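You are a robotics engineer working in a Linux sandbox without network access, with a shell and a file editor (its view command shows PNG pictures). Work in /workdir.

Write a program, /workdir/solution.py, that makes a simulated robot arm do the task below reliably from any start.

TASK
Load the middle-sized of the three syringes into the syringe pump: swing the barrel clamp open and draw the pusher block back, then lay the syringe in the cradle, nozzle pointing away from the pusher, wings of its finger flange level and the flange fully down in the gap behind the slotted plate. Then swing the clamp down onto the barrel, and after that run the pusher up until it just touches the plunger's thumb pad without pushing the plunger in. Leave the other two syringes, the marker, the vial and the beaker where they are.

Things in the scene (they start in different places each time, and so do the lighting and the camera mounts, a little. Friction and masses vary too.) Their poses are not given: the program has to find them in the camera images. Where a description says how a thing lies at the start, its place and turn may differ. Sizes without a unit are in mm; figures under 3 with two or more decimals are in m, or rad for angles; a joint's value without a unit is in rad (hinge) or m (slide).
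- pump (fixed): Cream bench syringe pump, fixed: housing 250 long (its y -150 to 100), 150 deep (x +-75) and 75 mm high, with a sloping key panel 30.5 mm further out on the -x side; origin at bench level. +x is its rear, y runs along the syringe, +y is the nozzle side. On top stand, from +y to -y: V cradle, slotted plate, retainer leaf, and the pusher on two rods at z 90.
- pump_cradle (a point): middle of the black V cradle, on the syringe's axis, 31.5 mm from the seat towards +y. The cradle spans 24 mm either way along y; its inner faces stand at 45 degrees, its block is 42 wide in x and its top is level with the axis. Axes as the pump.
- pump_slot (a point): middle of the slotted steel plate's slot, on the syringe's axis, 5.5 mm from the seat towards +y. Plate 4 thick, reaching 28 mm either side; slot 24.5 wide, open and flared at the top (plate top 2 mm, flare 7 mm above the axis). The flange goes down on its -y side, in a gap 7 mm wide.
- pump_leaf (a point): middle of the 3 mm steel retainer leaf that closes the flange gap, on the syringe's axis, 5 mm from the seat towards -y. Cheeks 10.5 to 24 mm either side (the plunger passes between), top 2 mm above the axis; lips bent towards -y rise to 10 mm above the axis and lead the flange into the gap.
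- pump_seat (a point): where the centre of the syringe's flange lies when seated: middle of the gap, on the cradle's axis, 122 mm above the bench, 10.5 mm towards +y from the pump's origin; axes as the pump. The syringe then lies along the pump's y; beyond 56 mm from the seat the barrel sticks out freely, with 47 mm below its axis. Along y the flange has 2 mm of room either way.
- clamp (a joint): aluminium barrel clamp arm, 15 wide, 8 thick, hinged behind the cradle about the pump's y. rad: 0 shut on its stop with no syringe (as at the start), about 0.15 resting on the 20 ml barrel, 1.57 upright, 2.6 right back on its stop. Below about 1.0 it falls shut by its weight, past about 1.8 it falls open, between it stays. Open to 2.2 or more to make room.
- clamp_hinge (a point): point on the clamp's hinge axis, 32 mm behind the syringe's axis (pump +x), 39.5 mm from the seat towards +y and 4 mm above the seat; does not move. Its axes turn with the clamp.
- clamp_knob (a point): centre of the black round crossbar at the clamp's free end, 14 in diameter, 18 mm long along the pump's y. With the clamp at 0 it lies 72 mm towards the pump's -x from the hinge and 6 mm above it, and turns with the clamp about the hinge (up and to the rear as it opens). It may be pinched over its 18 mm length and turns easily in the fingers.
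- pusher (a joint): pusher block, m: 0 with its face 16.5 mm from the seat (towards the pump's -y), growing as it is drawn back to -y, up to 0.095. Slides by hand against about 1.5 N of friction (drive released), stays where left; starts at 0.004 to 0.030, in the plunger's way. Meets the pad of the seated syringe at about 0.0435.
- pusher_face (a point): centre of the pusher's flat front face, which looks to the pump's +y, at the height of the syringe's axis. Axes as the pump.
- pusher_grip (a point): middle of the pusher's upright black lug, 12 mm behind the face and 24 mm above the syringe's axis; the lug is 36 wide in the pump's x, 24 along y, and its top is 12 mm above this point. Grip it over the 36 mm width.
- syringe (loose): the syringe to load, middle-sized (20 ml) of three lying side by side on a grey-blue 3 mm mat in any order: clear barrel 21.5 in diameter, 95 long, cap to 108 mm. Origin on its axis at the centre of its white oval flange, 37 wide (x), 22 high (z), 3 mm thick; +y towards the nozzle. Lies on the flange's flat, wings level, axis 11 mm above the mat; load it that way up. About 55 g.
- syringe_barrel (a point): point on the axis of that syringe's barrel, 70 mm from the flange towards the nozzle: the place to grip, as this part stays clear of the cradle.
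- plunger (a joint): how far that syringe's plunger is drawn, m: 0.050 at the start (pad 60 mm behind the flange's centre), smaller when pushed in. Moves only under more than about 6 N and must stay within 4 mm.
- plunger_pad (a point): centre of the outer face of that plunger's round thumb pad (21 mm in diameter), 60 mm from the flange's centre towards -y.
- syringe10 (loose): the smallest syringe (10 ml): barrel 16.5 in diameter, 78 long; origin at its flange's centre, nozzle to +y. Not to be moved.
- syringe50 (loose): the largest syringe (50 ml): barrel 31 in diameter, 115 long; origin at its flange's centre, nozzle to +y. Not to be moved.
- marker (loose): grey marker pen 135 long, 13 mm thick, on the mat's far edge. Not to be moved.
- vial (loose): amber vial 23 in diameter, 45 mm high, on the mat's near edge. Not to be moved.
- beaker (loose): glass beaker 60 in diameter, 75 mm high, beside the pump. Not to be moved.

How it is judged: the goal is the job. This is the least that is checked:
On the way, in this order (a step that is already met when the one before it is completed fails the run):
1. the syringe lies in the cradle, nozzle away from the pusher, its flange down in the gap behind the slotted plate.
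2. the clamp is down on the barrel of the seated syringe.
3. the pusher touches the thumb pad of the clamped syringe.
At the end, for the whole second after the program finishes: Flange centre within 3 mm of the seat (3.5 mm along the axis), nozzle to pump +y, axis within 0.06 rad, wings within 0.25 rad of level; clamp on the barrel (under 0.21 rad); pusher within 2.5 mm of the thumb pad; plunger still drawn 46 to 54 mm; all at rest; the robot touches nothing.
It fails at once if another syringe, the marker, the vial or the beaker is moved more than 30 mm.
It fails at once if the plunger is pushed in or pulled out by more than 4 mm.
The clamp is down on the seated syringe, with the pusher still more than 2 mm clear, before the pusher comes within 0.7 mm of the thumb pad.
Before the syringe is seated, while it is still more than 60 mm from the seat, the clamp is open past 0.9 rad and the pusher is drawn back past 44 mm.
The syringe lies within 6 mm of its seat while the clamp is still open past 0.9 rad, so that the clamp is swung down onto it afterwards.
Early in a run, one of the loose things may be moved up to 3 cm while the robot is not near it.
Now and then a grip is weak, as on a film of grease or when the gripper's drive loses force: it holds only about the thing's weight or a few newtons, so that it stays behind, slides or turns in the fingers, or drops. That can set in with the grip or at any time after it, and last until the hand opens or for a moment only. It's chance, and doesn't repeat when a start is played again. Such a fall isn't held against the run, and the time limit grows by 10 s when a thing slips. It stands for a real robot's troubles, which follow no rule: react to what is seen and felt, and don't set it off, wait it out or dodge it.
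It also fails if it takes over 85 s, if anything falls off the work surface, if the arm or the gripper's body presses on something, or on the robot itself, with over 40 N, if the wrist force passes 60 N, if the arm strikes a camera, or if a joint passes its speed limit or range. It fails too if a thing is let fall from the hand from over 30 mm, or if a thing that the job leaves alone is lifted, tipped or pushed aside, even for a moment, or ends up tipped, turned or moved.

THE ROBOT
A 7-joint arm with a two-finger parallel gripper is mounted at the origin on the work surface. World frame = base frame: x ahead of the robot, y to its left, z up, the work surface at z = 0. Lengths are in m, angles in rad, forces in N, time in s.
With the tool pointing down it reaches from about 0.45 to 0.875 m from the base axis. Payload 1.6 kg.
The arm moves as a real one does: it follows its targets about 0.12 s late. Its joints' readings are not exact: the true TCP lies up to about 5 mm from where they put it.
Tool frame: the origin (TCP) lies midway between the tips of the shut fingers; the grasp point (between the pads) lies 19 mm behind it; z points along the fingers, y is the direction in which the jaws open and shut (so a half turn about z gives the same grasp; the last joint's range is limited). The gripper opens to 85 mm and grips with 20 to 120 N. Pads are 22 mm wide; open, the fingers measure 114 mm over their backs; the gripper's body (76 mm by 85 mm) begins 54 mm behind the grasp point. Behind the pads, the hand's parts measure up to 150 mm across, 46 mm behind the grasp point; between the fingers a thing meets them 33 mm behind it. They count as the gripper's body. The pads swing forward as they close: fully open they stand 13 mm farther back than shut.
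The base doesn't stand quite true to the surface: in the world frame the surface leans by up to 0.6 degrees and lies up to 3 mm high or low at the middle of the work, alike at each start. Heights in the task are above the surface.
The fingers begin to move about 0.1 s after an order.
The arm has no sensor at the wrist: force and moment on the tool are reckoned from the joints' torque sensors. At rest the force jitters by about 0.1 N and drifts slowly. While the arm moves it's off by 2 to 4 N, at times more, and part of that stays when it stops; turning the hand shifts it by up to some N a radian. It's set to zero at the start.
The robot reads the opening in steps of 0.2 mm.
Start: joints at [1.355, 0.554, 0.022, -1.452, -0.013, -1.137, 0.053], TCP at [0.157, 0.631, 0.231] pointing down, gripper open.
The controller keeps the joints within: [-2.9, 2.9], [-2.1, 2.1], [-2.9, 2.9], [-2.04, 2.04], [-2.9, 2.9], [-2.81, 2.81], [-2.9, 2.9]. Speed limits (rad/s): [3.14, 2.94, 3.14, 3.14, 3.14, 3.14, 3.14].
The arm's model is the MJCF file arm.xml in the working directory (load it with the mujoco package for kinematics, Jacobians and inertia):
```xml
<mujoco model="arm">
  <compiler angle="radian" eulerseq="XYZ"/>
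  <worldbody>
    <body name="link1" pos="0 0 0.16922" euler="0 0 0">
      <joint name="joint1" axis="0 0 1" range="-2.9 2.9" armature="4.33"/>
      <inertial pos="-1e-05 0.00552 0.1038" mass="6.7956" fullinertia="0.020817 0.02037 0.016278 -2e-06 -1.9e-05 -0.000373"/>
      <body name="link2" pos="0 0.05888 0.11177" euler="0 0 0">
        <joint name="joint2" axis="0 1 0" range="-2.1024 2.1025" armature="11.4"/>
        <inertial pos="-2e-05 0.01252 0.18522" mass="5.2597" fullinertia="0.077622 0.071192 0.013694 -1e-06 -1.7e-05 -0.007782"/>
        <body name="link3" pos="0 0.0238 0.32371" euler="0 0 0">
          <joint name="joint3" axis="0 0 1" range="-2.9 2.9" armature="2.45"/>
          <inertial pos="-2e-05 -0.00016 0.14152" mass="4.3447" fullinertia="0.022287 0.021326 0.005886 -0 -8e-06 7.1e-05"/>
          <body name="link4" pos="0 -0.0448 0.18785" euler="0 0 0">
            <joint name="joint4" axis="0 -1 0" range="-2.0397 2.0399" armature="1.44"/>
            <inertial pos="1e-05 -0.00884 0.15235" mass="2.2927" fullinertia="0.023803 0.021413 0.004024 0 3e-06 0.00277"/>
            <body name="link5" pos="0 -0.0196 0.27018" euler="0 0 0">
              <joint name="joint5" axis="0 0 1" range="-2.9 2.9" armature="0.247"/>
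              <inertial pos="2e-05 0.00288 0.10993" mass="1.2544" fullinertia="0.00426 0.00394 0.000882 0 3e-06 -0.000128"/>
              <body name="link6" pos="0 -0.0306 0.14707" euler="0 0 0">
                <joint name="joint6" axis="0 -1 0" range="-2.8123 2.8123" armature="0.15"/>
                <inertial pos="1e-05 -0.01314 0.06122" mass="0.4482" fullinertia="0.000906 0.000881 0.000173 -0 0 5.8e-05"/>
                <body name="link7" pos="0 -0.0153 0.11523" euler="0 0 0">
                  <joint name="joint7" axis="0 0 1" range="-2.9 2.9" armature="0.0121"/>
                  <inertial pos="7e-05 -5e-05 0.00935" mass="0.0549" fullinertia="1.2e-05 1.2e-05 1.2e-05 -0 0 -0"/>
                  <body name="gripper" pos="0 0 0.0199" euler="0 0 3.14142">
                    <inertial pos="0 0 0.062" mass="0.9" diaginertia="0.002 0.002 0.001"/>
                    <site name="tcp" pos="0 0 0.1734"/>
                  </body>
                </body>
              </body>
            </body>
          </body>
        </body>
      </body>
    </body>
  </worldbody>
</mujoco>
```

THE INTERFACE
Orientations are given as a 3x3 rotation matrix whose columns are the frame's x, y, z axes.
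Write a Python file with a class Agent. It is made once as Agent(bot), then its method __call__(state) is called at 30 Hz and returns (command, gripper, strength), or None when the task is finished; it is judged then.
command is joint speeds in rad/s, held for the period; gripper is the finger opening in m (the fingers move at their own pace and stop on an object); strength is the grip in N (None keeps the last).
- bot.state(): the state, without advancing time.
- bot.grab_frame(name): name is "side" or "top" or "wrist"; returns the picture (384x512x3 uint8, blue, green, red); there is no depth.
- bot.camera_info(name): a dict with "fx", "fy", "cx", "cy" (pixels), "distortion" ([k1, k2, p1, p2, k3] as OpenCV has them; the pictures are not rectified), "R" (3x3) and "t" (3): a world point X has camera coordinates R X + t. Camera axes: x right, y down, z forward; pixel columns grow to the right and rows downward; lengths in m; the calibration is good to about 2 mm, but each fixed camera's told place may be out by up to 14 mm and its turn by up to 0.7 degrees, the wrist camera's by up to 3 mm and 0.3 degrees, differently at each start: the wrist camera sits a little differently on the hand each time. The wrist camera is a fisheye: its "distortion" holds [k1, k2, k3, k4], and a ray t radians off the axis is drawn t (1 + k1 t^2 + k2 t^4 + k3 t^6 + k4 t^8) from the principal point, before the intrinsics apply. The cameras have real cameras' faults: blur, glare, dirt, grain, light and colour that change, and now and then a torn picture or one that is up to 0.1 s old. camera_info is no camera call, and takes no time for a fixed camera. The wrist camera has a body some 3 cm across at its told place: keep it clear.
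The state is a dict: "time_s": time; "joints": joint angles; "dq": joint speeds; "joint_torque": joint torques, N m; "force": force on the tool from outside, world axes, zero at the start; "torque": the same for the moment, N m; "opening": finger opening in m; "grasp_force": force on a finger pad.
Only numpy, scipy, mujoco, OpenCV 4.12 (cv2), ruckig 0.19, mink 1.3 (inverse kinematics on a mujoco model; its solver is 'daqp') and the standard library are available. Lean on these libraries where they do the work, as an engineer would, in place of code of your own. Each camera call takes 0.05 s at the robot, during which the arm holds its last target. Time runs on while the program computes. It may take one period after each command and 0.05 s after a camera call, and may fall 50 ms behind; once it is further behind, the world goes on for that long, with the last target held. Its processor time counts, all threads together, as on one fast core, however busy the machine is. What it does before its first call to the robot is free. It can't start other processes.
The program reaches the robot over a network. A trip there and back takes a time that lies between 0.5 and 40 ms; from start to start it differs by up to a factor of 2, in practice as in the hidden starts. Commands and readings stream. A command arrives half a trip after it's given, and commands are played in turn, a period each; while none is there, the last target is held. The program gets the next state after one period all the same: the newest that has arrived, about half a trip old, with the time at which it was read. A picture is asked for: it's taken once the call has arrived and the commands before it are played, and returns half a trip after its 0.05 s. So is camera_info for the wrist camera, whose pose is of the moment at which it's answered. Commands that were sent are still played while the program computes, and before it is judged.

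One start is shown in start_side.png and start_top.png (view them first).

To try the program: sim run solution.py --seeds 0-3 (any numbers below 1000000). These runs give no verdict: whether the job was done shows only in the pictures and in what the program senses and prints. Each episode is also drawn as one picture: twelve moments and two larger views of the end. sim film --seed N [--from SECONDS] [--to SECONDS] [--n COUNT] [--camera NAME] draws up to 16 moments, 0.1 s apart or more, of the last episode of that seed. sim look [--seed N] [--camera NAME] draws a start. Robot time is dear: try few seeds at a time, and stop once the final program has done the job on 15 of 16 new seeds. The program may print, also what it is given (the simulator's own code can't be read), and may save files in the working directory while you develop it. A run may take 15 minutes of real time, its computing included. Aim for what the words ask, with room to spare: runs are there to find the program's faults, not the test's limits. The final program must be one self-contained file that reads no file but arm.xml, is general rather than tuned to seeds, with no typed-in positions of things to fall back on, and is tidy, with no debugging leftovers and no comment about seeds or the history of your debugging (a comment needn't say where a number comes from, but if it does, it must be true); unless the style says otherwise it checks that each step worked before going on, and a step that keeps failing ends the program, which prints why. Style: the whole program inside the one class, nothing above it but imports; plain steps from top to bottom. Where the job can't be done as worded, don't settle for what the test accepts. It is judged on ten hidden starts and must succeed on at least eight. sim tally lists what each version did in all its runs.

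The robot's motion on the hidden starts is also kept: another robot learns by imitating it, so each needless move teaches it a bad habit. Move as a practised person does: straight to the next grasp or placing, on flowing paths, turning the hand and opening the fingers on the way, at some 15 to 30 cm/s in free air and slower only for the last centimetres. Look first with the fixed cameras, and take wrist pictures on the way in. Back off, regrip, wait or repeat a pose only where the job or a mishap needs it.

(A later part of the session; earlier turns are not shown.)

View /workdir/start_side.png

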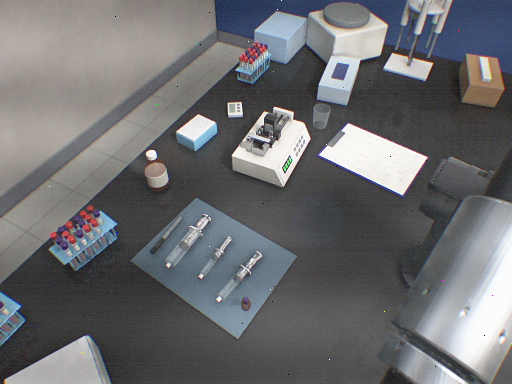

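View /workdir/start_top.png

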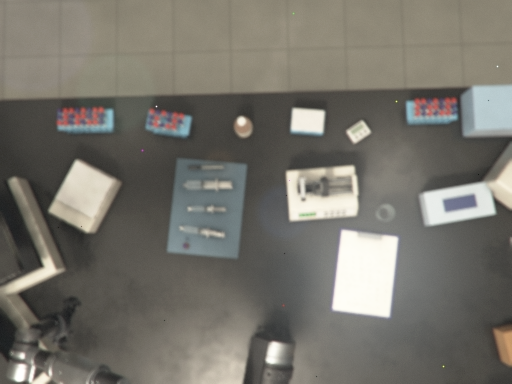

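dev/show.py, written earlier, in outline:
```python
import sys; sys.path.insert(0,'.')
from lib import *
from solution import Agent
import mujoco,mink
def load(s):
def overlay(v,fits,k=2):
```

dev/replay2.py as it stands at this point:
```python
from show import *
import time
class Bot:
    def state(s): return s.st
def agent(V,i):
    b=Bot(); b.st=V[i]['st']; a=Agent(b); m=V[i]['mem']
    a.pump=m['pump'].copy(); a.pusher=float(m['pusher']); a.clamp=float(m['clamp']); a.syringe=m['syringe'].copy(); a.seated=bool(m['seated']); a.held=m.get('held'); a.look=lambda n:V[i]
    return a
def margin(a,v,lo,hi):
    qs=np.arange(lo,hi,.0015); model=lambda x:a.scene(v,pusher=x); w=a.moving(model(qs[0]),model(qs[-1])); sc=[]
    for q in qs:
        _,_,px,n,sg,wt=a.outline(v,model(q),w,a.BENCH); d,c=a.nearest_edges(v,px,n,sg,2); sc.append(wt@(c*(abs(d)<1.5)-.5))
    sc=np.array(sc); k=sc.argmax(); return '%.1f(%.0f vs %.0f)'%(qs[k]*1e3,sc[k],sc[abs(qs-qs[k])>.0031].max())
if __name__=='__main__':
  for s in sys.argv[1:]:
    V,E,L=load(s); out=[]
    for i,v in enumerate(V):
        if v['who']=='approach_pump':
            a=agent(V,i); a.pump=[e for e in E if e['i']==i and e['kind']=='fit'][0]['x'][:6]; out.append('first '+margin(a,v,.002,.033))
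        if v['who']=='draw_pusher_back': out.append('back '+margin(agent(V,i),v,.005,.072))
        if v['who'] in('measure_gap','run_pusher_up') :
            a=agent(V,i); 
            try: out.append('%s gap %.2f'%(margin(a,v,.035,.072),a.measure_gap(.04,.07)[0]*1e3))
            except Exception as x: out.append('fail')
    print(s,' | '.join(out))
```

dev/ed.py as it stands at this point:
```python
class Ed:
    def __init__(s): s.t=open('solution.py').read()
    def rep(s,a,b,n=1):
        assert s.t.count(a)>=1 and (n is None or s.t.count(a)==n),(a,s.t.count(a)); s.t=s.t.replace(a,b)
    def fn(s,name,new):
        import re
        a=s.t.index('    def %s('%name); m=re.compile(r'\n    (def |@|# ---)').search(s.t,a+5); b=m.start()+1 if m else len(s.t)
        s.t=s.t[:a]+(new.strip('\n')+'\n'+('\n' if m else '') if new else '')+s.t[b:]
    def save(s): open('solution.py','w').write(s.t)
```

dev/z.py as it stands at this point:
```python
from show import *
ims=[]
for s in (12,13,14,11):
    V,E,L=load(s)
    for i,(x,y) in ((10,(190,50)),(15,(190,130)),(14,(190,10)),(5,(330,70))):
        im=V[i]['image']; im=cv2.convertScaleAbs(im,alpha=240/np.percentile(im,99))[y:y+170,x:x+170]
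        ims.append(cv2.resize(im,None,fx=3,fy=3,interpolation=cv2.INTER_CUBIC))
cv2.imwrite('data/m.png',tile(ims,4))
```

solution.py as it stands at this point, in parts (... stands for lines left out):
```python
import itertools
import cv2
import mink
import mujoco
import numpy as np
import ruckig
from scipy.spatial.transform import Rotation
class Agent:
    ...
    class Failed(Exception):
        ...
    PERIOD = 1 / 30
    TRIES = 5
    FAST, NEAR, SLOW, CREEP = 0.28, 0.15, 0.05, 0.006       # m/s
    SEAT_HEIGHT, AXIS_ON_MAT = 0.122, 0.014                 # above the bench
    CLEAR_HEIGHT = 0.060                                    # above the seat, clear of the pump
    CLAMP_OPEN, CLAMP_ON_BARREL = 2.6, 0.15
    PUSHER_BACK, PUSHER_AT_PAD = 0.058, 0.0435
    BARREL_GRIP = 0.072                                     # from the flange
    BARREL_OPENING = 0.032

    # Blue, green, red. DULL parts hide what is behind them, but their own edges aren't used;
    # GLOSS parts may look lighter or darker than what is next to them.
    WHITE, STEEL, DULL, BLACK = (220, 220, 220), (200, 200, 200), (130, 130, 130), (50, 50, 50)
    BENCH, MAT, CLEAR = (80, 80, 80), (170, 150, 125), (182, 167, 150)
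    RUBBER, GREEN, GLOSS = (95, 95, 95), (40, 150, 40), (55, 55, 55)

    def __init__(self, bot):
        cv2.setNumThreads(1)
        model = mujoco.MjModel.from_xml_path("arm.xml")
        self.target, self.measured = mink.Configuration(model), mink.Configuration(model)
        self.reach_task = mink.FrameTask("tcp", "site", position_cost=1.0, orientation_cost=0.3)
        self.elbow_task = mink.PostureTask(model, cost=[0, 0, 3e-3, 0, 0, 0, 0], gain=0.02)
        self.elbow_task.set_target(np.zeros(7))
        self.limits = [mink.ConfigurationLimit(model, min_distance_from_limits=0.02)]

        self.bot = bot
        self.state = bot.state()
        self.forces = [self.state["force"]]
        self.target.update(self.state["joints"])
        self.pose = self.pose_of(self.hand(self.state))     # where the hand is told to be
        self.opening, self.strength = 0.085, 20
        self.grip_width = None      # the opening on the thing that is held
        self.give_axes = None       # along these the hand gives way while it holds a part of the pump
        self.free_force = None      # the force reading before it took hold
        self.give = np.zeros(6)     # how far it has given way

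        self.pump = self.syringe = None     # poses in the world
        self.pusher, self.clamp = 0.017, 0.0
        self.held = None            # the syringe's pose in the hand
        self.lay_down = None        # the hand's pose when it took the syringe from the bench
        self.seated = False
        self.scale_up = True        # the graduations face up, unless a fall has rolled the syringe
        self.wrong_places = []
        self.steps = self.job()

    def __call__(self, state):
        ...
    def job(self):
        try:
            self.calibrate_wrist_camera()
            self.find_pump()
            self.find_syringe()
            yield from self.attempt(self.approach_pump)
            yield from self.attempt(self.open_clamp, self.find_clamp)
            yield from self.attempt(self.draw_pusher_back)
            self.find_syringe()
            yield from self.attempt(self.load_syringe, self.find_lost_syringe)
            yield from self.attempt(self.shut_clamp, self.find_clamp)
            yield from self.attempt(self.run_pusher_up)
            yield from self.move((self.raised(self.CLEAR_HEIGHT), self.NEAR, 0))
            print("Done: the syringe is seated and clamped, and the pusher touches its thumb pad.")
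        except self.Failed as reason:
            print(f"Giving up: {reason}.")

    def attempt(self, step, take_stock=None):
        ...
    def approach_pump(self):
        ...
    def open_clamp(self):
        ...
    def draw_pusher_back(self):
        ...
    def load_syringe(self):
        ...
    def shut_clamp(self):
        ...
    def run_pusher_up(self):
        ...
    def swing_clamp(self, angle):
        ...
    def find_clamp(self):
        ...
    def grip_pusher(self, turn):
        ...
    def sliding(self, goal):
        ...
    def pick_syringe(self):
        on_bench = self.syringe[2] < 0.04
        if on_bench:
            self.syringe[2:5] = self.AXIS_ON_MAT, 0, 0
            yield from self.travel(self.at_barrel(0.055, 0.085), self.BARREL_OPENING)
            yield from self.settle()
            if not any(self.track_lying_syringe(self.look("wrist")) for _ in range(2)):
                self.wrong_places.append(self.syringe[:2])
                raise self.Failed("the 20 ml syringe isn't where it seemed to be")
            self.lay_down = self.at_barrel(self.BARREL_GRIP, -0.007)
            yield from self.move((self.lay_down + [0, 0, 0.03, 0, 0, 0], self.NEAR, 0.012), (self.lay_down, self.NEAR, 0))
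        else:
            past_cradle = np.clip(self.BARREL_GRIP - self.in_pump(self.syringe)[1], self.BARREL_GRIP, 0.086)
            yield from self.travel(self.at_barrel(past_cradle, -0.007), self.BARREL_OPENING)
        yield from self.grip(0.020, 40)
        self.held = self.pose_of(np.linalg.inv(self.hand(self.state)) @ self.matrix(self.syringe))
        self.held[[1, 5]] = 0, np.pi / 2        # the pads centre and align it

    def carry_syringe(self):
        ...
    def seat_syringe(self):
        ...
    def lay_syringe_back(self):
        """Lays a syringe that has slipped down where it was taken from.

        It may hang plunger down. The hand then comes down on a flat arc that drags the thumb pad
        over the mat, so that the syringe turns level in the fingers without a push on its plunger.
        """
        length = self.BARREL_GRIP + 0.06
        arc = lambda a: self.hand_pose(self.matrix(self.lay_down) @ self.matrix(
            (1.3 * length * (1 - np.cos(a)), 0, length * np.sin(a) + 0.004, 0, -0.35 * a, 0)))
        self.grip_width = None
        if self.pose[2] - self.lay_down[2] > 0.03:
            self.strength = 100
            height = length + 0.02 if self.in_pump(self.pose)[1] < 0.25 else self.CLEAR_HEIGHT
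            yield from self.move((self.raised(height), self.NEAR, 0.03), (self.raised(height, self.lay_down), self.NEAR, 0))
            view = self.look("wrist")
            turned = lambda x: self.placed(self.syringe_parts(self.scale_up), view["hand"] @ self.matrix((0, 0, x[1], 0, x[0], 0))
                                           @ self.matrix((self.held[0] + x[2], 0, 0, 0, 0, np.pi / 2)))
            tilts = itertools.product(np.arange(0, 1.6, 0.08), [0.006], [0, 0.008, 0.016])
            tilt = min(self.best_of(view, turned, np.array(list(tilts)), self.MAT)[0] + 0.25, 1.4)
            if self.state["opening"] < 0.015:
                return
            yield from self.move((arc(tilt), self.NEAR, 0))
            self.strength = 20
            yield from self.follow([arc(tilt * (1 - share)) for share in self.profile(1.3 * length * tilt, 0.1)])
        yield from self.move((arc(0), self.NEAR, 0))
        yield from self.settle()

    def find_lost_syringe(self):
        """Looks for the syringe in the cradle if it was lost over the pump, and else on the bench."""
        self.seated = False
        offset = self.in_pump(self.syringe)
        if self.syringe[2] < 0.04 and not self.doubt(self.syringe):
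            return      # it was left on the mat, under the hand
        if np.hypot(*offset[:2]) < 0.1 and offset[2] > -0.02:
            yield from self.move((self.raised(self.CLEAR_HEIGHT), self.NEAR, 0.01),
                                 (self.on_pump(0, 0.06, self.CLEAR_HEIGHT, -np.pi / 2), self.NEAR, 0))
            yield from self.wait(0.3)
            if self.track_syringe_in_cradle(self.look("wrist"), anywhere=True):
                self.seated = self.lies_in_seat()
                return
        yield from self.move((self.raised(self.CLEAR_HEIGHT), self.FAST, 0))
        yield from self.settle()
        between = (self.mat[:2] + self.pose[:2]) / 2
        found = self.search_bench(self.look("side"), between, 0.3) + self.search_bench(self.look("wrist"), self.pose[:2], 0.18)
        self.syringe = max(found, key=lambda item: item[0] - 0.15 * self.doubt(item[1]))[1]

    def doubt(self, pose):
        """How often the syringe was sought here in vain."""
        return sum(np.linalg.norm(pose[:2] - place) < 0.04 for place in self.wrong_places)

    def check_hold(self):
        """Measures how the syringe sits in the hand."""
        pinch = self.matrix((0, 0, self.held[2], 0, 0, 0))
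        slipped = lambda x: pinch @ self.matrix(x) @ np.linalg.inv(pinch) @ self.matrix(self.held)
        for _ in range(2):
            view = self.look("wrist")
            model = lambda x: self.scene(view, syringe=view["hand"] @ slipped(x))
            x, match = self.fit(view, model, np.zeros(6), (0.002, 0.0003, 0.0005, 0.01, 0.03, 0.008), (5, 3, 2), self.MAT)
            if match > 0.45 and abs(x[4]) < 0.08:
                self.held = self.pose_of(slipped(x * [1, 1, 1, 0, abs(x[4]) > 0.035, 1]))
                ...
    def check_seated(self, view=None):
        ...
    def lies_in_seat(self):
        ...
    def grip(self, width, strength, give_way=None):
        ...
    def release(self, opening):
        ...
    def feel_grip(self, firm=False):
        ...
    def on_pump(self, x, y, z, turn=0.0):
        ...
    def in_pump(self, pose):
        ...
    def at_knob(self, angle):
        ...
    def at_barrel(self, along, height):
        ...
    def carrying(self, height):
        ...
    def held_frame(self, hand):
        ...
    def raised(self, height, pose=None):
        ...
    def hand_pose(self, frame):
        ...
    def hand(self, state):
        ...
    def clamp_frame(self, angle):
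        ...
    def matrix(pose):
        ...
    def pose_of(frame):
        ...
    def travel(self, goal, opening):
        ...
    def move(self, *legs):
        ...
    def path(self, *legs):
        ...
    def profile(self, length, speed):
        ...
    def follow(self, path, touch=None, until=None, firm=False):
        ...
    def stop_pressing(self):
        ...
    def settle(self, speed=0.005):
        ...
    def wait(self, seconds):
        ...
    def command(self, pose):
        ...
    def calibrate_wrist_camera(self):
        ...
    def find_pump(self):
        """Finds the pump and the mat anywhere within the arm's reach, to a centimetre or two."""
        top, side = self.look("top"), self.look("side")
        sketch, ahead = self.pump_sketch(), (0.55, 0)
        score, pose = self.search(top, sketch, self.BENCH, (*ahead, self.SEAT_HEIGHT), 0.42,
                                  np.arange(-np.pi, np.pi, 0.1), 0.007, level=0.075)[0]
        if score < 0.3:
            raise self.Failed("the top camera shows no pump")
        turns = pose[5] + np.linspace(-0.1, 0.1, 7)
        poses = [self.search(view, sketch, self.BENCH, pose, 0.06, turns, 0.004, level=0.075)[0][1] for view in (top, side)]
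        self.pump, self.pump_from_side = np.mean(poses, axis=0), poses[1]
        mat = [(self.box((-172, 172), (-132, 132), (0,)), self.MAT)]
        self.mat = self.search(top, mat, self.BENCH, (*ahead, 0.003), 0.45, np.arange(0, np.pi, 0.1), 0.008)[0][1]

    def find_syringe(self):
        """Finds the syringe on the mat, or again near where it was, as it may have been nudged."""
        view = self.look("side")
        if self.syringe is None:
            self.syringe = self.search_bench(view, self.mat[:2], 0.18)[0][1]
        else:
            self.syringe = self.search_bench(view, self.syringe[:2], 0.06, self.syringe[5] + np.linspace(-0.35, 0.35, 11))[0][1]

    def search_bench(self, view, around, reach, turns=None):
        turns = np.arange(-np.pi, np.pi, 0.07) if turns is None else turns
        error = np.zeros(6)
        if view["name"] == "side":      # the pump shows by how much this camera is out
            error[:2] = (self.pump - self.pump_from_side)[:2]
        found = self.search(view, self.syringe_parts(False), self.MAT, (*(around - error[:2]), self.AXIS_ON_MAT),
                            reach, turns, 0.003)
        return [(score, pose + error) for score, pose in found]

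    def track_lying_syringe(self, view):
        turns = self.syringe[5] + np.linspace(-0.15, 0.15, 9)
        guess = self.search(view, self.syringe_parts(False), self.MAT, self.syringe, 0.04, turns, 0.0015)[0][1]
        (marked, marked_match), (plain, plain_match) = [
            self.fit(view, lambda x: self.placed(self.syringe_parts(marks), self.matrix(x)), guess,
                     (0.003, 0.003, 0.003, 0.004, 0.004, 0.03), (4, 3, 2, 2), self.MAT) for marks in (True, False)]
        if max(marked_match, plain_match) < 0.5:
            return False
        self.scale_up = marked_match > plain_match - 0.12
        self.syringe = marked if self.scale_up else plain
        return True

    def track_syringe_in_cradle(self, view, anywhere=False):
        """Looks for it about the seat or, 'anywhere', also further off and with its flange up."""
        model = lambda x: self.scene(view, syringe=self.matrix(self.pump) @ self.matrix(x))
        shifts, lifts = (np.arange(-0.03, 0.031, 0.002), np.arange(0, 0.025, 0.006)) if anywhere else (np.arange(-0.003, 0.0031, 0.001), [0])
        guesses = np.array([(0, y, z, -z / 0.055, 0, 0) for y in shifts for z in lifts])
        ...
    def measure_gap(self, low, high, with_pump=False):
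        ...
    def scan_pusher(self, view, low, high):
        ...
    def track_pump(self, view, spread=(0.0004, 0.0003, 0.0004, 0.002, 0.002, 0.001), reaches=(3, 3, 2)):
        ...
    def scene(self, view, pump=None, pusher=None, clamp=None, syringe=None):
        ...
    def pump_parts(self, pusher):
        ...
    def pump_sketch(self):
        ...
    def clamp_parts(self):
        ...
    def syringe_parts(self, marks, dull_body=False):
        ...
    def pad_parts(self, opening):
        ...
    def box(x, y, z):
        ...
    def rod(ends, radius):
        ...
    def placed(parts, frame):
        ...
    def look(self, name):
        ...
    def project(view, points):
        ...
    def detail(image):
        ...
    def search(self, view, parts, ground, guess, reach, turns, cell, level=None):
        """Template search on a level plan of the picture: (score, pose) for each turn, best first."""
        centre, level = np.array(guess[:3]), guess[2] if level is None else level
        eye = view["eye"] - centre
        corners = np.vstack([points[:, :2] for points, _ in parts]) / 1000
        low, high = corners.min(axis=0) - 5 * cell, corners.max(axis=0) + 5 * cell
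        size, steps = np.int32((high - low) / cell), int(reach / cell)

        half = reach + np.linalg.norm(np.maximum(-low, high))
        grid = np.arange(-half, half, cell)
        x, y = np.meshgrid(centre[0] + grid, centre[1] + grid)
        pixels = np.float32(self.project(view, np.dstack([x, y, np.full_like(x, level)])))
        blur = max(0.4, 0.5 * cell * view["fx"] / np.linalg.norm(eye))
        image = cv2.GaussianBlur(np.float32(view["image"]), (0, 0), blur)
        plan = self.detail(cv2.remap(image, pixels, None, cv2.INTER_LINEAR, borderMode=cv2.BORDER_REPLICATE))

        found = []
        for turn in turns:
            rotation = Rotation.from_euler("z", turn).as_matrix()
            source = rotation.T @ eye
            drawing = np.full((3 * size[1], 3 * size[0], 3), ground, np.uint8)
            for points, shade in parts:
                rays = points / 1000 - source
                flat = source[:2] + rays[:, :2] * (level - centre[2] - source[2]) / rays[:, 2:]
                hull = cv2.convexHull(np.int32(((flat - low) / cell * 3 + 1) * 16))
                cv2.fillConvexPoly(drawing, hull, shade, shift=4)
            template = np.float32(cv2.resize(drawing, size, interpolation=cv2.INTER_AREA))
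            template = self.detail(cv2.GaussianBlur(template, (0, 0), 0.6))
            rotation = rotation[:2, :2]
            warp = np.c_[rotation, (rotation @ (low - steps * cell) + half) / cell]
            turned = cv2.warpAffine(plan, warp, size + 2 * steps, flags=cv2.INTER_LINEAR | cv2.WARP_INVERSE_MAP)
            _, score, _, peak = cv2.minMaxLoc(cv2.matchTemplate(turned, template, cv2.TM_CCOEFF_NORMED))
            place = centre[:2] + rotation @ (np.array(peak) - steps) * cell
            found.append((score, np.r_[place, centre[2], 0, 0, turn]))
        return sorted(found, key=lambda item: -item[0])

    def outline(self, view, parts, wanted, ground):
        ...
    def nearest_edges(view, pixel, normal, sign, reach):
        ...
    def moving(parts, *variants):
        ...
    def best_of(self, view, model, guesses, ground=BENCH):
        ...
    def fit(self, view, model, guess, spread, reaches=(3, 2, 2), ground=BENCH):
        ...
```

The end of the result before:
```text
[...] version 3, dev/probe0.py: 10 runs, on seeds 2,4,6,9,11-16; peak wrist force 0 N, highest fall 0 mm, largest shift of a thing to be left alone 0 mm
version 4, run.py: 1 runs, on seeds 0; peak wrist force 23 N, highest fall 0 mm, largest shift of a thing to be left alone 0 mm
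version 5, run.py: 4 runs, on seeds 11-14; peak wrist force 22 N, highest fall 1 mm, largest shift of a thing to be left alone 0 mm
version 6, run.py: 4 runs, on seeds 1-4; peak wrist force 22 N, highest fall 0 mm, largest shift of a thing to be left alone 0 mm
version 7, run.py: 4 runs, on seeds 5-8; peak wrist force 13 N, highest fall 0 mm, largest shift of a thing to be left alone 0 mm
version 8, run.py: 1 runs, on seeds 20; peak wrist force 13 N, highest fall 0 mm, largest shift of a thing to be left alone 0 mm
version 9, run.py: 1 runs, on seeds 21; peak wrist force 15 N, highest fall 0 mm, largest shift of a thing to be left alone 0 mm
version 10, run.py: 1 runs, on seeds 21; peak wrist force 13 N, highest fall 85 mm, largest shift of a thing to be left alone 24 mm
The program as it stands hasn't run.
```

```bash
cd /workdir && sed -n 648,658p solution.py; cat > dev/v2.py <<'E'
from show import *
V,E,L=load(21)
for i,v in enumerate(V): print(i,v['name'],v['who'],'%.1f'%v['time'])
ims=[cv2.resize(V[i]['image'],None,fx=1.5,fy=1.5) for i in (3,14,15,16)]
cv2.imwrite('data/m.png',tile(ims,2))
E
python dev/v2.py
```

View /workdir/data/m.png

```text
        half = 500 * view["opening"]
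        fingers = [(self.box((-13, 13), (side * (half - 1), side * (half + 22)), (0, 60)), self.DULL) for side in (-1, 1)]
        return parts + self.placed(fingers, view["hand"])

    def pump_parts(self, pusher):
        """Housing, display, end plate, lead screw, leaf, cradle, slotted plate and pusher.

        Rounded edges make the outlines a little smaller than the nominal sizes.
        """
        box, face = self.box, -16.5 - 1000 * pusher
        length, cradle = (-159.7, 89.2), (7.5, 55.4)
0 wrist calibrate_wrist_camera 0.1
1 top find_pump 0.1
2 side find_pump 0.2
3 side find_syringe 0.6
4 wrist approach_pump 4.6
5 wrist draw_pusher_back 11.2
6 side find_syringe 11.4
7 wrist <genexpr> 14.8
8 wrist check_hold 16.5
9 wrist check_hold 18.9
10 wrist check_hold 19.0
11 wrist lay_syringe_back 23.1
12 wrist <genexpr> 29.3
13 wrist <genexpr> 29.4
14 side find_lost_syringe 30.4
15 wrist find_lost_syringe 31.0
16 wrist <genexpr> 32.5
17 wrist <genexpr> 35.2
18 wrist <genexpr> 38.0
```

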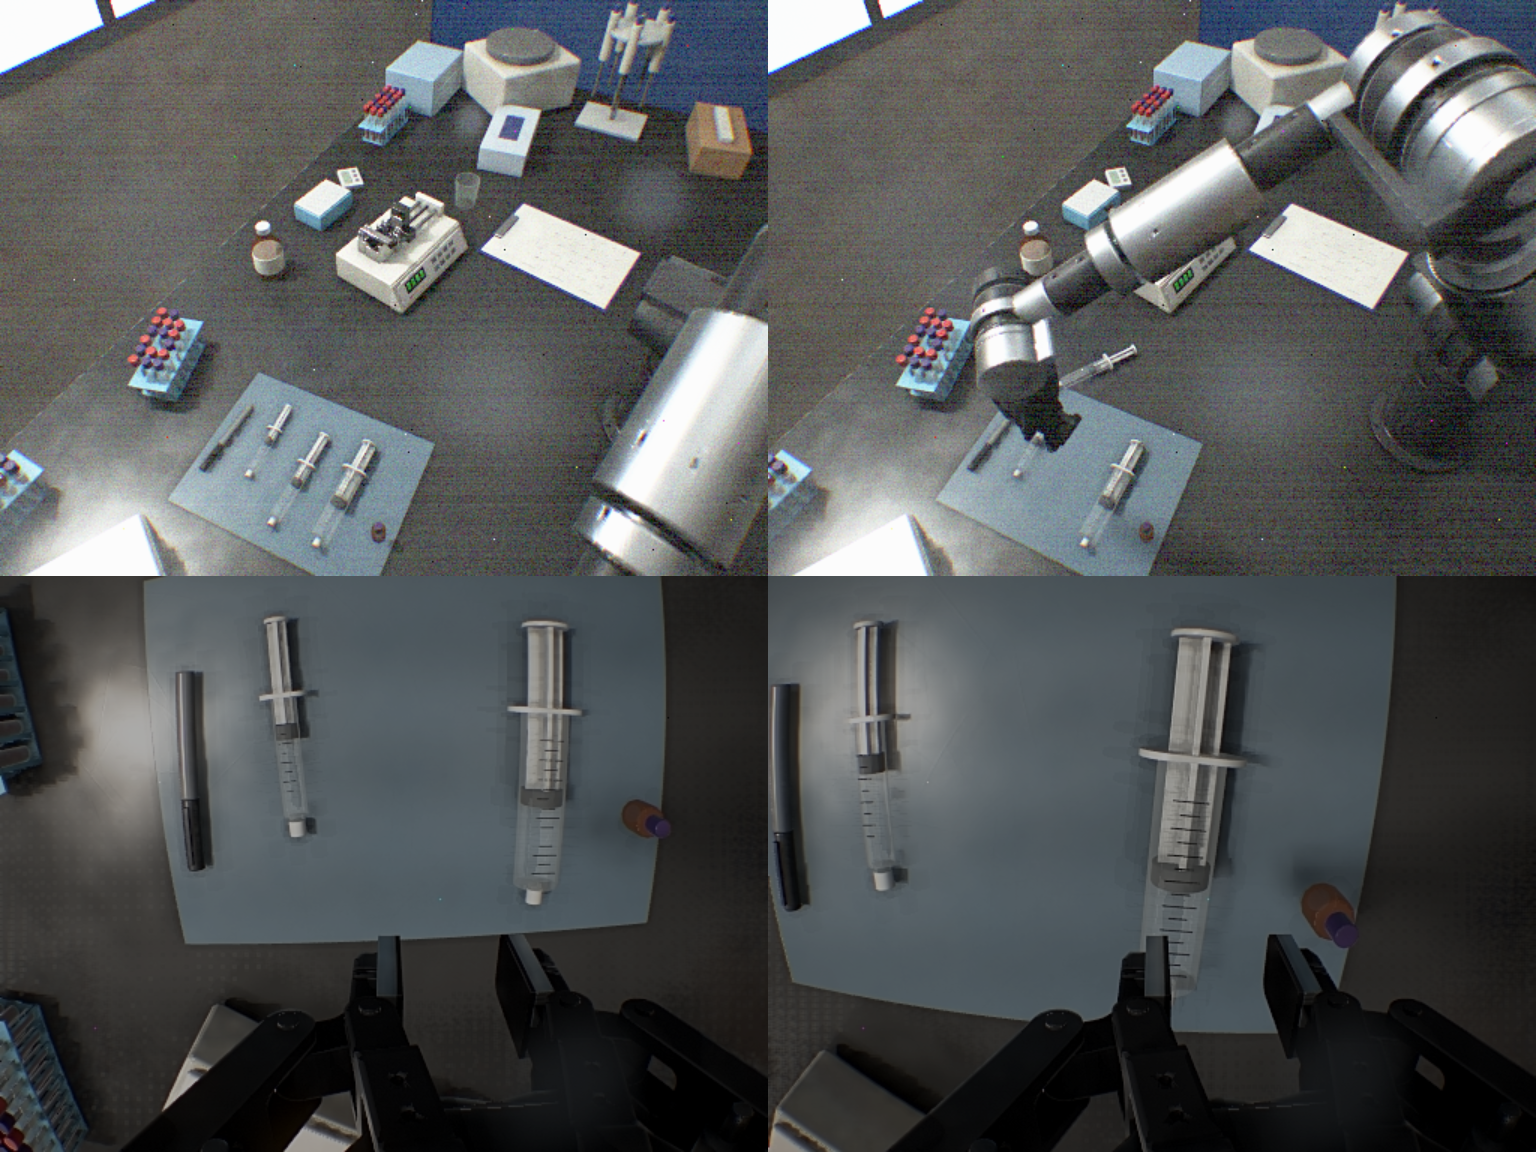

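```bash
cd /workdir && cat > dev/t7.py <<'E'
from replay2 import *
def parts(a,size,ground):
    r,L,w,st,pad={10:(8.15,78,15,22,52),20:(10.65,95,18.6,30.2,60),50:(15.4,115,25,55,56)}[size]
    box,rod=a.box,a.rod; k=r/10.65
    clear=tuple(int(c) for c in np.array(ground)*.75+55)
    return [(rod((0,L),r),clear),(box((-7.9*k,7.9*k),(1-pad,st),(0,)),a.WHITE),(rod((st,st+8),r-1.1),a.RUBBER),(rod((L,L+13),5.5),a.WHITE),
      (rod((-1.6,1.6),r+.3)*(w/(r+.3),1,1),a.WHITE),(rod((-pad,2.8-pad),r-.3),a.WHITE)]
for s in [1,2,3,4,5,6,7,8,11,12,13,14,20,21]:
    V,E,L=load(s)
    for i,v in enumerate(V):
        if v['name']=='wrist' and any(e['i']==i and e['who']=='track_lying_syringe' for e in E):
            a=agent(V,i); out=[]
            for off in (0,-.085,.085,-.17,.17):
                g=a.syringe.copy(); g[:2]+=a.matrix(g)[:2,0]*off; turns=g[5]+np.linspace(-.15,.15,9)
                t=time.process_time()
                sc=[a.search(v,parts(a,z,a.MAT),a.MAT,g,.04,turns,.0015)[0][0] for z in (10,20,50)]
                t=time.process_time()-t
                if max(sc)>.25 or off==0: out.append('%+.2f:'%off+'/'.join('%.2f'%x for x in sc))
            print(s,i,' '.join(out),'cpu %.2f'%t)
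V,E,L=load(21)
for i in (14,15):
  a=agent(V,i); v=V[i]
  for g in (a.MAT,a.BENCH):
    r=a.search(v,parts(a,20,g),g,(*(a.pump[:2]+a.pose[:2])/2 if 0 else (a.pump[:2]+V[i]['mem']['pose'][:2])/2,.012),.3,np.arange(-np.pi,np.pi,.07),.003) if 0 else a.search(v,parts(a,20,g),g,np.r_[(a.pump[:2]+v['mem']['pose'][:2])/2,.012],.3,np.arange(-np.pi,np.pi,.07),.003)
    print(i,g,[(round(x,2),p[[0,1,5]].round(3)) for x,p in r[:4]])
E
sed -i 's/    r=a.search(v,parts(a,20,g),g,(\*.* if 0 else a.search/    r=a.search/' dev/t7.py; python dev/t7.py
```

```text
1 7 +0.00:0.21/0.44/0.14 cpu 0.10
2 7 +0.00:0.28/0.60/0.17 -0.09:0.38/0.16/0.15 +0.09:0.31/0.25/0.19 +0.17:0.27/0.19/0.28 cpu 0.10
3 7 +0.00:0.25/0.52/0.15 +0.09:0.27/0.14/0.13 cpu 0.10
4 7 +0.00:0.24/0.59/0.19 cpu 0.10
4 10 +0.00:0.23/0.59/0.17 cpu 0.12
5 8 +0.00:0.19/0.49/0.16 cpu 0.11
6 7 +0.00:0.24/0.55/0.18 -0.09:0.29/0.17/0.11 cpu 0.11
7 8 +0.00:0.29/0.54/0.18 -0.09:0.27/0.22/0.47 -0.17:0.54/0.32/0.18 cpu 0.11
8 7 +0.00:0.26/0.69/0.18 -0.09:0.28/0.30/0.51 +0.09:0.31/0.15/0.15 -0.17:0.46/0.24/0.16 cpu 0.10
20 7 +0.00:0.20/0.49/0.13 cpu 0.10
20 10 +0.00:0.19/0.48/0.12 cpu 0.10
21 7 +0.00:0.23/0.56/0.17 -0.09:0.26/0.23/0.42 +0.09:0.50/0.21/0.17 cpu 0.13
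21 12 +0.00:0.07/0.07/0.08 -0.09:0.24/0.22/0.45 +0.09:0.51/0.23/0.16 cpu 0.12
21 13 +0.00:0.07/0.07/0.08 -0.09:0.24/0.21/0.45 +0.09:0.51/0.23/0.16 cpu 0.10
21 16 +0.00:0.26/0.27/0.40 +0.17:0.34/0.18/0.16 cpu 0.10
21 17 +0.00:0.29/0.30/0.45 +0.17:0.31/0.19/0.16 cpu 0.10
21 18 +0.00:0.29/0.30/0.45 +0.17:0.32/0.19/0.16 cpu 0.10
14 (170, 150, 125) [(0.32, array([ 0.533,  0.158, -0.552])), (0.27, array([ 0.532,  0.158, -0.482])), (0.22, array([ 0.747, -0.152, -3.142])), (0.22, array([ 0.732, -0.214, -0.272]))]
14 (80, 80, 80) [(0.39, array([ 0.535,  0.156, -0.552])), (0.35, array([ 0.535,  0.156, -0.482])), (0.27, array([ 0.686, -0.151,  0.918])), (0.26, array([ 0.536,  0.157, -0.622]))]
15 (170, 150, 125) [(0.35, array([ 0.842, -0.057, -2.792])), (0.34, array([0.818, 0.013, 0.288])), (0.33, array([ 0.794,  0.1  , -2.862])), (0.32, array([0.407, 0.355, 0.078]))]
15 (80, 80, 80) [(0.35, array([0.407, 0.355, 0.078])), (0.35, array([ 0.188, -0.066, -0.272])), (0.34, array([ 0.199, -0.025,  2.878])), (0.34, array([0.22 , 0.076, 2.948]))]
```

```bash
cd /workdir && cat > dev/e5.py <<'E'
import sys; sys.path.insert(0,'dev')
from ed import Ed
e=Ed()
e.rep('''    BENCH, MAT, CLEAR = (80, 80, 80), (170, 150, 125), (182, 167, 150)
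    RUBBER, GREEN, GLOSS = (95, 95, 95), (40, 150, 40), (55, 55, 55)
''','''    RUBBER, GREEN, GLOSS = (95, 95, 95), (40, 150, 40), (55, 55, 55)
    BENCH, MAT = (80, 80, 80), (170, 150, 125)

    # By ml, in mm: barrel radius and length, half the flange's width, stopper and thumb pad from the flange.
    SYRINGES = {10: (8.15, 78, 15, 22, -52), 20: (10.65, 95, 18.6, 30.2, -60), 50: (15.4, 115, 25, 55, -56)}
''')
e.rep('''        self.pump = self.syringe = None     # poses in the world
''','''        self.pump = self.mat = self.syringe = None      # poses in the world
        self.seen_pump = {}         # where each fixed camera puts the pump
        self.ground = self.MAT      # what the syringe lies on
''')
e.rep('''        self.wrong_places = []
''','''        self.wrong_places = []      # where the syringe was sought in vain
''')
e.rep('''            print("Done: the syringe is seated and clamped, and the pusher touches its thumb pad.")
''','''            print("Done: the syringe is seated and clamped, and the pusher touches its thumb pad.")
            if not self.scale_up:
                print("Its graduations seem to face down, though.")
''')
e.fn('find_lost_syringe','''
    def find_lost_syringe(self):
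        """Looks for the syringe in the cradle if it was lost over the pump, and else on the bench."""
        self.seated = False
        offset, doubted = self.in_pump(self.syringe), self.doubt(self.syringe)
        if self.syringe[2] < 0.04 and not doubted:
            return      # it was left lying under the hand
        if np.hypot(*offset[:2]) < 0.1 and offset[2] > -0.02:
            yield from self.move((self.raised(self.CLEAR_HEIGHT), self.NEAR, 0.01),
                                 (self.on_pump(0, 0.06, self.CLEAR_HEIGHT, -np.pi / 2), self.NEAR, 0))
            yield from self.wait(0.3)
            if self.track_syringe_in_cradle(self.look("wrist"), anywhere=True):
                self.seated = self.lies_in_seat()
                return
        lookout = self.raised(self.CLEAR_HEIGHT)
        lookout[:2] -= 0.05 * self.matrix(lookout)[:2, 0]       # the fingers hide what lay under them
        yield from self.move((self.raised(self.CLEAR_HEIGHT), self.FAST, 0.03), (lookout, self.NEAR, 0))
        yield from self.settle()
        found = []
        for name, reach in (("wrist", 0.16), ("side", 0.28), ("top", 0.28)):
            view = self.look(name)
            found += [(*self.search_bench(view, self.syringe, reach, np.pi, ground), ground)
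                      for ground in (self.MAT, self.BENCH)]
            score, pose, self.ground = max(found, key=lambda item: item[0])
            if score > 0.45:
                break
        self.syringe = pose
''')
e.rep('''        """How often the syringe was sought here in vain."""
''','')
e.rep('''        poses = [self.search(view, sketch, self.BENCH, pose, 0.06, turns, 0.004, level=0.075)[0][1] for view in (top, side)]
        self.pump, self.pump_from_side = np.mean(poses, axis=0), poses[1]
''','''        for view in (top, side):
            self.seen_pump[view["name"]] = self.search(view, sketch, self.BENCH, pose, 0.06, turns, 0.004, 0.075)[0][1]
        self.pump = np.mean(list(self.seen_pump.values()), axis=0)
''')
e.fn('find_syringe','''
    def find_syringe(self):
        """Finds the syringe on the mat, or again near where it was, as it may have been nudged."""
        area = (self.mat, 0.18, np.pi) if self.syringe is None else (self.syringe, 0.06, 0.35)
        _, self.syringe = self.search_bench(self.look("side"), *area, self.MAT)
''')
e.fn('search_bench','''
    def search_bench(self, view, around, reach, swing, ground, cell=0.003):
        """Score and pose of the best match for the 20 ml syringe that no other size matches better."""
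        error = (self.pump - self.seen_pump.get(view["name"], self.pump)) * [1, 1, 0, 0, 0, 0]
        search = lambda size, *area: self.search(view, self.syringe_parts(False, ground, size), ground, *area, cell)
        centre = (*(around - error)[:2], self.AXIS_ON_MAT - 0.003 * (ground == self.BENCH))
        found = search(20, centre, reach, around[5] + np.linspace(-swing, swing, 1 + int(swing / cell / 11)))
        for score, pose in sorted(found, key=lambda item: 0.15 * self.doubt(item[1] + error) - item[0])[:8]:
            rivals = [search(size, pose, 0.05, pose[5] + [0, np.pi])[0] for size in (10, 50)]
            aside = lambda other: abs((other - pose)[:2] @ self.matrix(pose)[:2, 0])
            if all(other_score < score or aside(other) > 0.012 for other_score, other in rivals):
                return score - 0.15 * self.doubt(pose + error), pose + error
        return 0.0, found[0][1] + error
''')
e.fn('track_lying_syringe','''
    def track_lying_syringe(self, view):
        score, guess = self.search_bench(view, self.syringe, 0.04, 0.15, self.ground, cell=0.0015)
        (marked, marked_match), (plain, plain_match) = [
            self.fit(view, lambda x: self.placed(self.syringe_parts(marks, self.ground), self.matrix(x)), guess,
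                     (0.003, 0.003, 0.003, 0.004, 0.004, 0.03), (4, 3, 2, 2), self.ground) for marks in (True, False)]
        if score + 0.15 * self.doubt(guess) < 0.3 or max(marked_match, plain_match) < 0.5:
            return False
        self.scale_up = marked_match > plain_match - 0.12
        self.syringe = marked if self.scale_up else plain
        return True
''')
e.fn('syringe_parts','''
    def syringe_parts(self, marks, ground=MAT, size=20, dull_body=False):
        """Barrel, plunger, stopper and cap; flange and thumb pad; graduations."""
        box, rod = self.box, self.rod
        radius, length, wing, stopper, pad = self.SYRINGES[size]
        clear = tuple(55 + 3 * value // 4 for value in ground)
        body = [(rod((0, length), radius), clear),
                (box((-0.74 * radius, 0.74 * radius), (pad + 1, stopper), (0,)), self.WHITE),
                (rod((stopper, stopper + 7.8), radius - 1.15), self.RUBBER),
                (rod((length, length + 13), 5.5), self.WHITE)]
        ends = [(rod((-1.6, 1.6), 1) * (wing, 1, radius + 0.35), self.WHITE),
                (rod((pad, pad + 2.8), radius - 0.25), self.WHITE)]
        if dull_body:       # against the pump these may look lighter or darker
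            body, ends[1] = [(points, self.DULL) for points, _ in body], (ends[1][0], self.DULL)
        lines = [(box((-half, half), (y - 0.5, y + 0.5), (10.9,)), self.BLACK)
                 for y, half in zip(range(18, 79, 6), itertools.cycle((5.4, 3)))]
        return body + ends + (lines if marks else [])
''')
e.rep('''borderMode=cv2.BORDER_REPLICATE))

        found = []''','''borderMode=cv2.BORDER_REPLICATE))
        unseen = np.any((pixels < 0) | (pixels > (511, 383)), axis=2)
        plan[unseen] = np.random.default_rng(0).normal(0, 0.2, (unseen.sum(), 3))       # noise matches nothing

        found = []''')
e.rep('''            self.syringe[2:5] = self.AXIS_ON_MAT, 0, 0
''','''            self.syringe[2:5] = self.AXIS_ON_MAT, 0, 0
''')
e.save()
E
cp solution.py data/old/sol_before_e5.py; python dev/e5.py
cat > dev/t8.py <<'E'
from replay2 import *
for s in [1,2,3,4,5,6,7,8,11,12,13,14,20,21]:
    V,E,L=load(s); out=[]
    S=[e for e in E if e['kind']=='search']
    b=Bot(); b.st=V[0]['st']; a=Agent(b); views={'top':V[1],'side':V[2]}; a.look=lambda n:views[n]
    t=time.process_time(); a.find_pump(); t1=time.process_time(); views['side']=V[3]
    sc,p=a.search_bench(V[3],a.mat,.18,np.pi,a.MAT); t2=time.process_time()
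    truth=[e for e in E if e['who']=='track_lying_syringe' and e['kind']=='fit'][0]['x']
    out.append('side %.2f err %s cpu %.2f %.2f'%(sc,((p-truth)[[0,1]]*1e3).round(),t1-t,t2-t1)); seen=a.seen_pump
    for i,v in enumerate(V):
        if v['name']=='wrist' and any(e['i']==i and e['who']=='track_lying_syringe' for e in E):
            a=agent(V,i); t=time.process_time(); sc=a.search_bench(v,a.syringe,.04,.15,a.MAT,.0015)[0]; t=time.process_time()-t
            out.append('%d: %.2f %s up %s cpu %.2f'%(i,sc,a.track_lying_syringe(v),a.scale_up,t))
    print(s,' | '.join(out))
for i,r in ((14,.28),(15,.16)):
  a=agent(V,i); a.seen_pump=seen
  for g in (a.MAT,a.BENCH):
    t=time.process_time(); sc,p=a.search_bench(V[i],a.syringe,r,np.pi,g); print(i,g,'%.2f'%sc,p.round(3),'cpu %.2f'%(time.process_time()-t))
E
python dev/t8.py
```

```text
1 side 0.65 err [-7.  6.] cpu 0.65 0.59 | 7: 0.45 True up True cpu 0.10
2 side 0.65 err [18.  3.] cpu 0.68 0.66 | 7: 0.60 True up True cpu 0.12
3 side 0.62 err [  6. -12.] cpu 0.64 0.60 | 7: 0.58 True up True cpu 0.09
4 side 0.48 err [-4. -3.] cpu 0.70 0.63 | 7: 0.55 True up True cpu 0.11 | 10: 0.56 True up True cpu 0.11
5 side 0.65 err [-1. -2.] cpu 0.68 0.61 | 8: 0.53 True up True cpu 0.11
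6 side 0.62 err [ 5. -4.] cpu 0.68 0.64 | 7: 0.58 True up True cpu 0.12
7 side 0.44 err [ 7. -2.] cpu 0.68 0.63 | 8: 0.52 True up True cpu 0.11
8 side 0.64 err [ -1. -16.] cpu 0.69 0.65 | 7: 0.65 True up True cpu 0.11
Traceback (most recent call last):
  File "/workdir/dev/t8.py", line 6, in <module>
    t=time.process_time(); a.find_pump(); t1=time.process_time(); views['side']=V[3]
                           ~~~~~~~~~~~^^
  File "/workdir/solution.py", line 565, in find_pump
    score, pose = self.search(top, sketch, self.BENCH, (*ahead, self.SEAT_HEIGHT), 0.42,
                  ~~~~~~~~~~~^^^^^^^^^^^^^^^^^^^^^^^^^^^^^^^^^^^^^^^^^^^^^^^^^^^^^^^^^^^
  File "/workdir/solution.py", line 769, in search
    eye = view["eye"] - centre
          ~~~~^^^^^^^
KeyError: 'eye'
```

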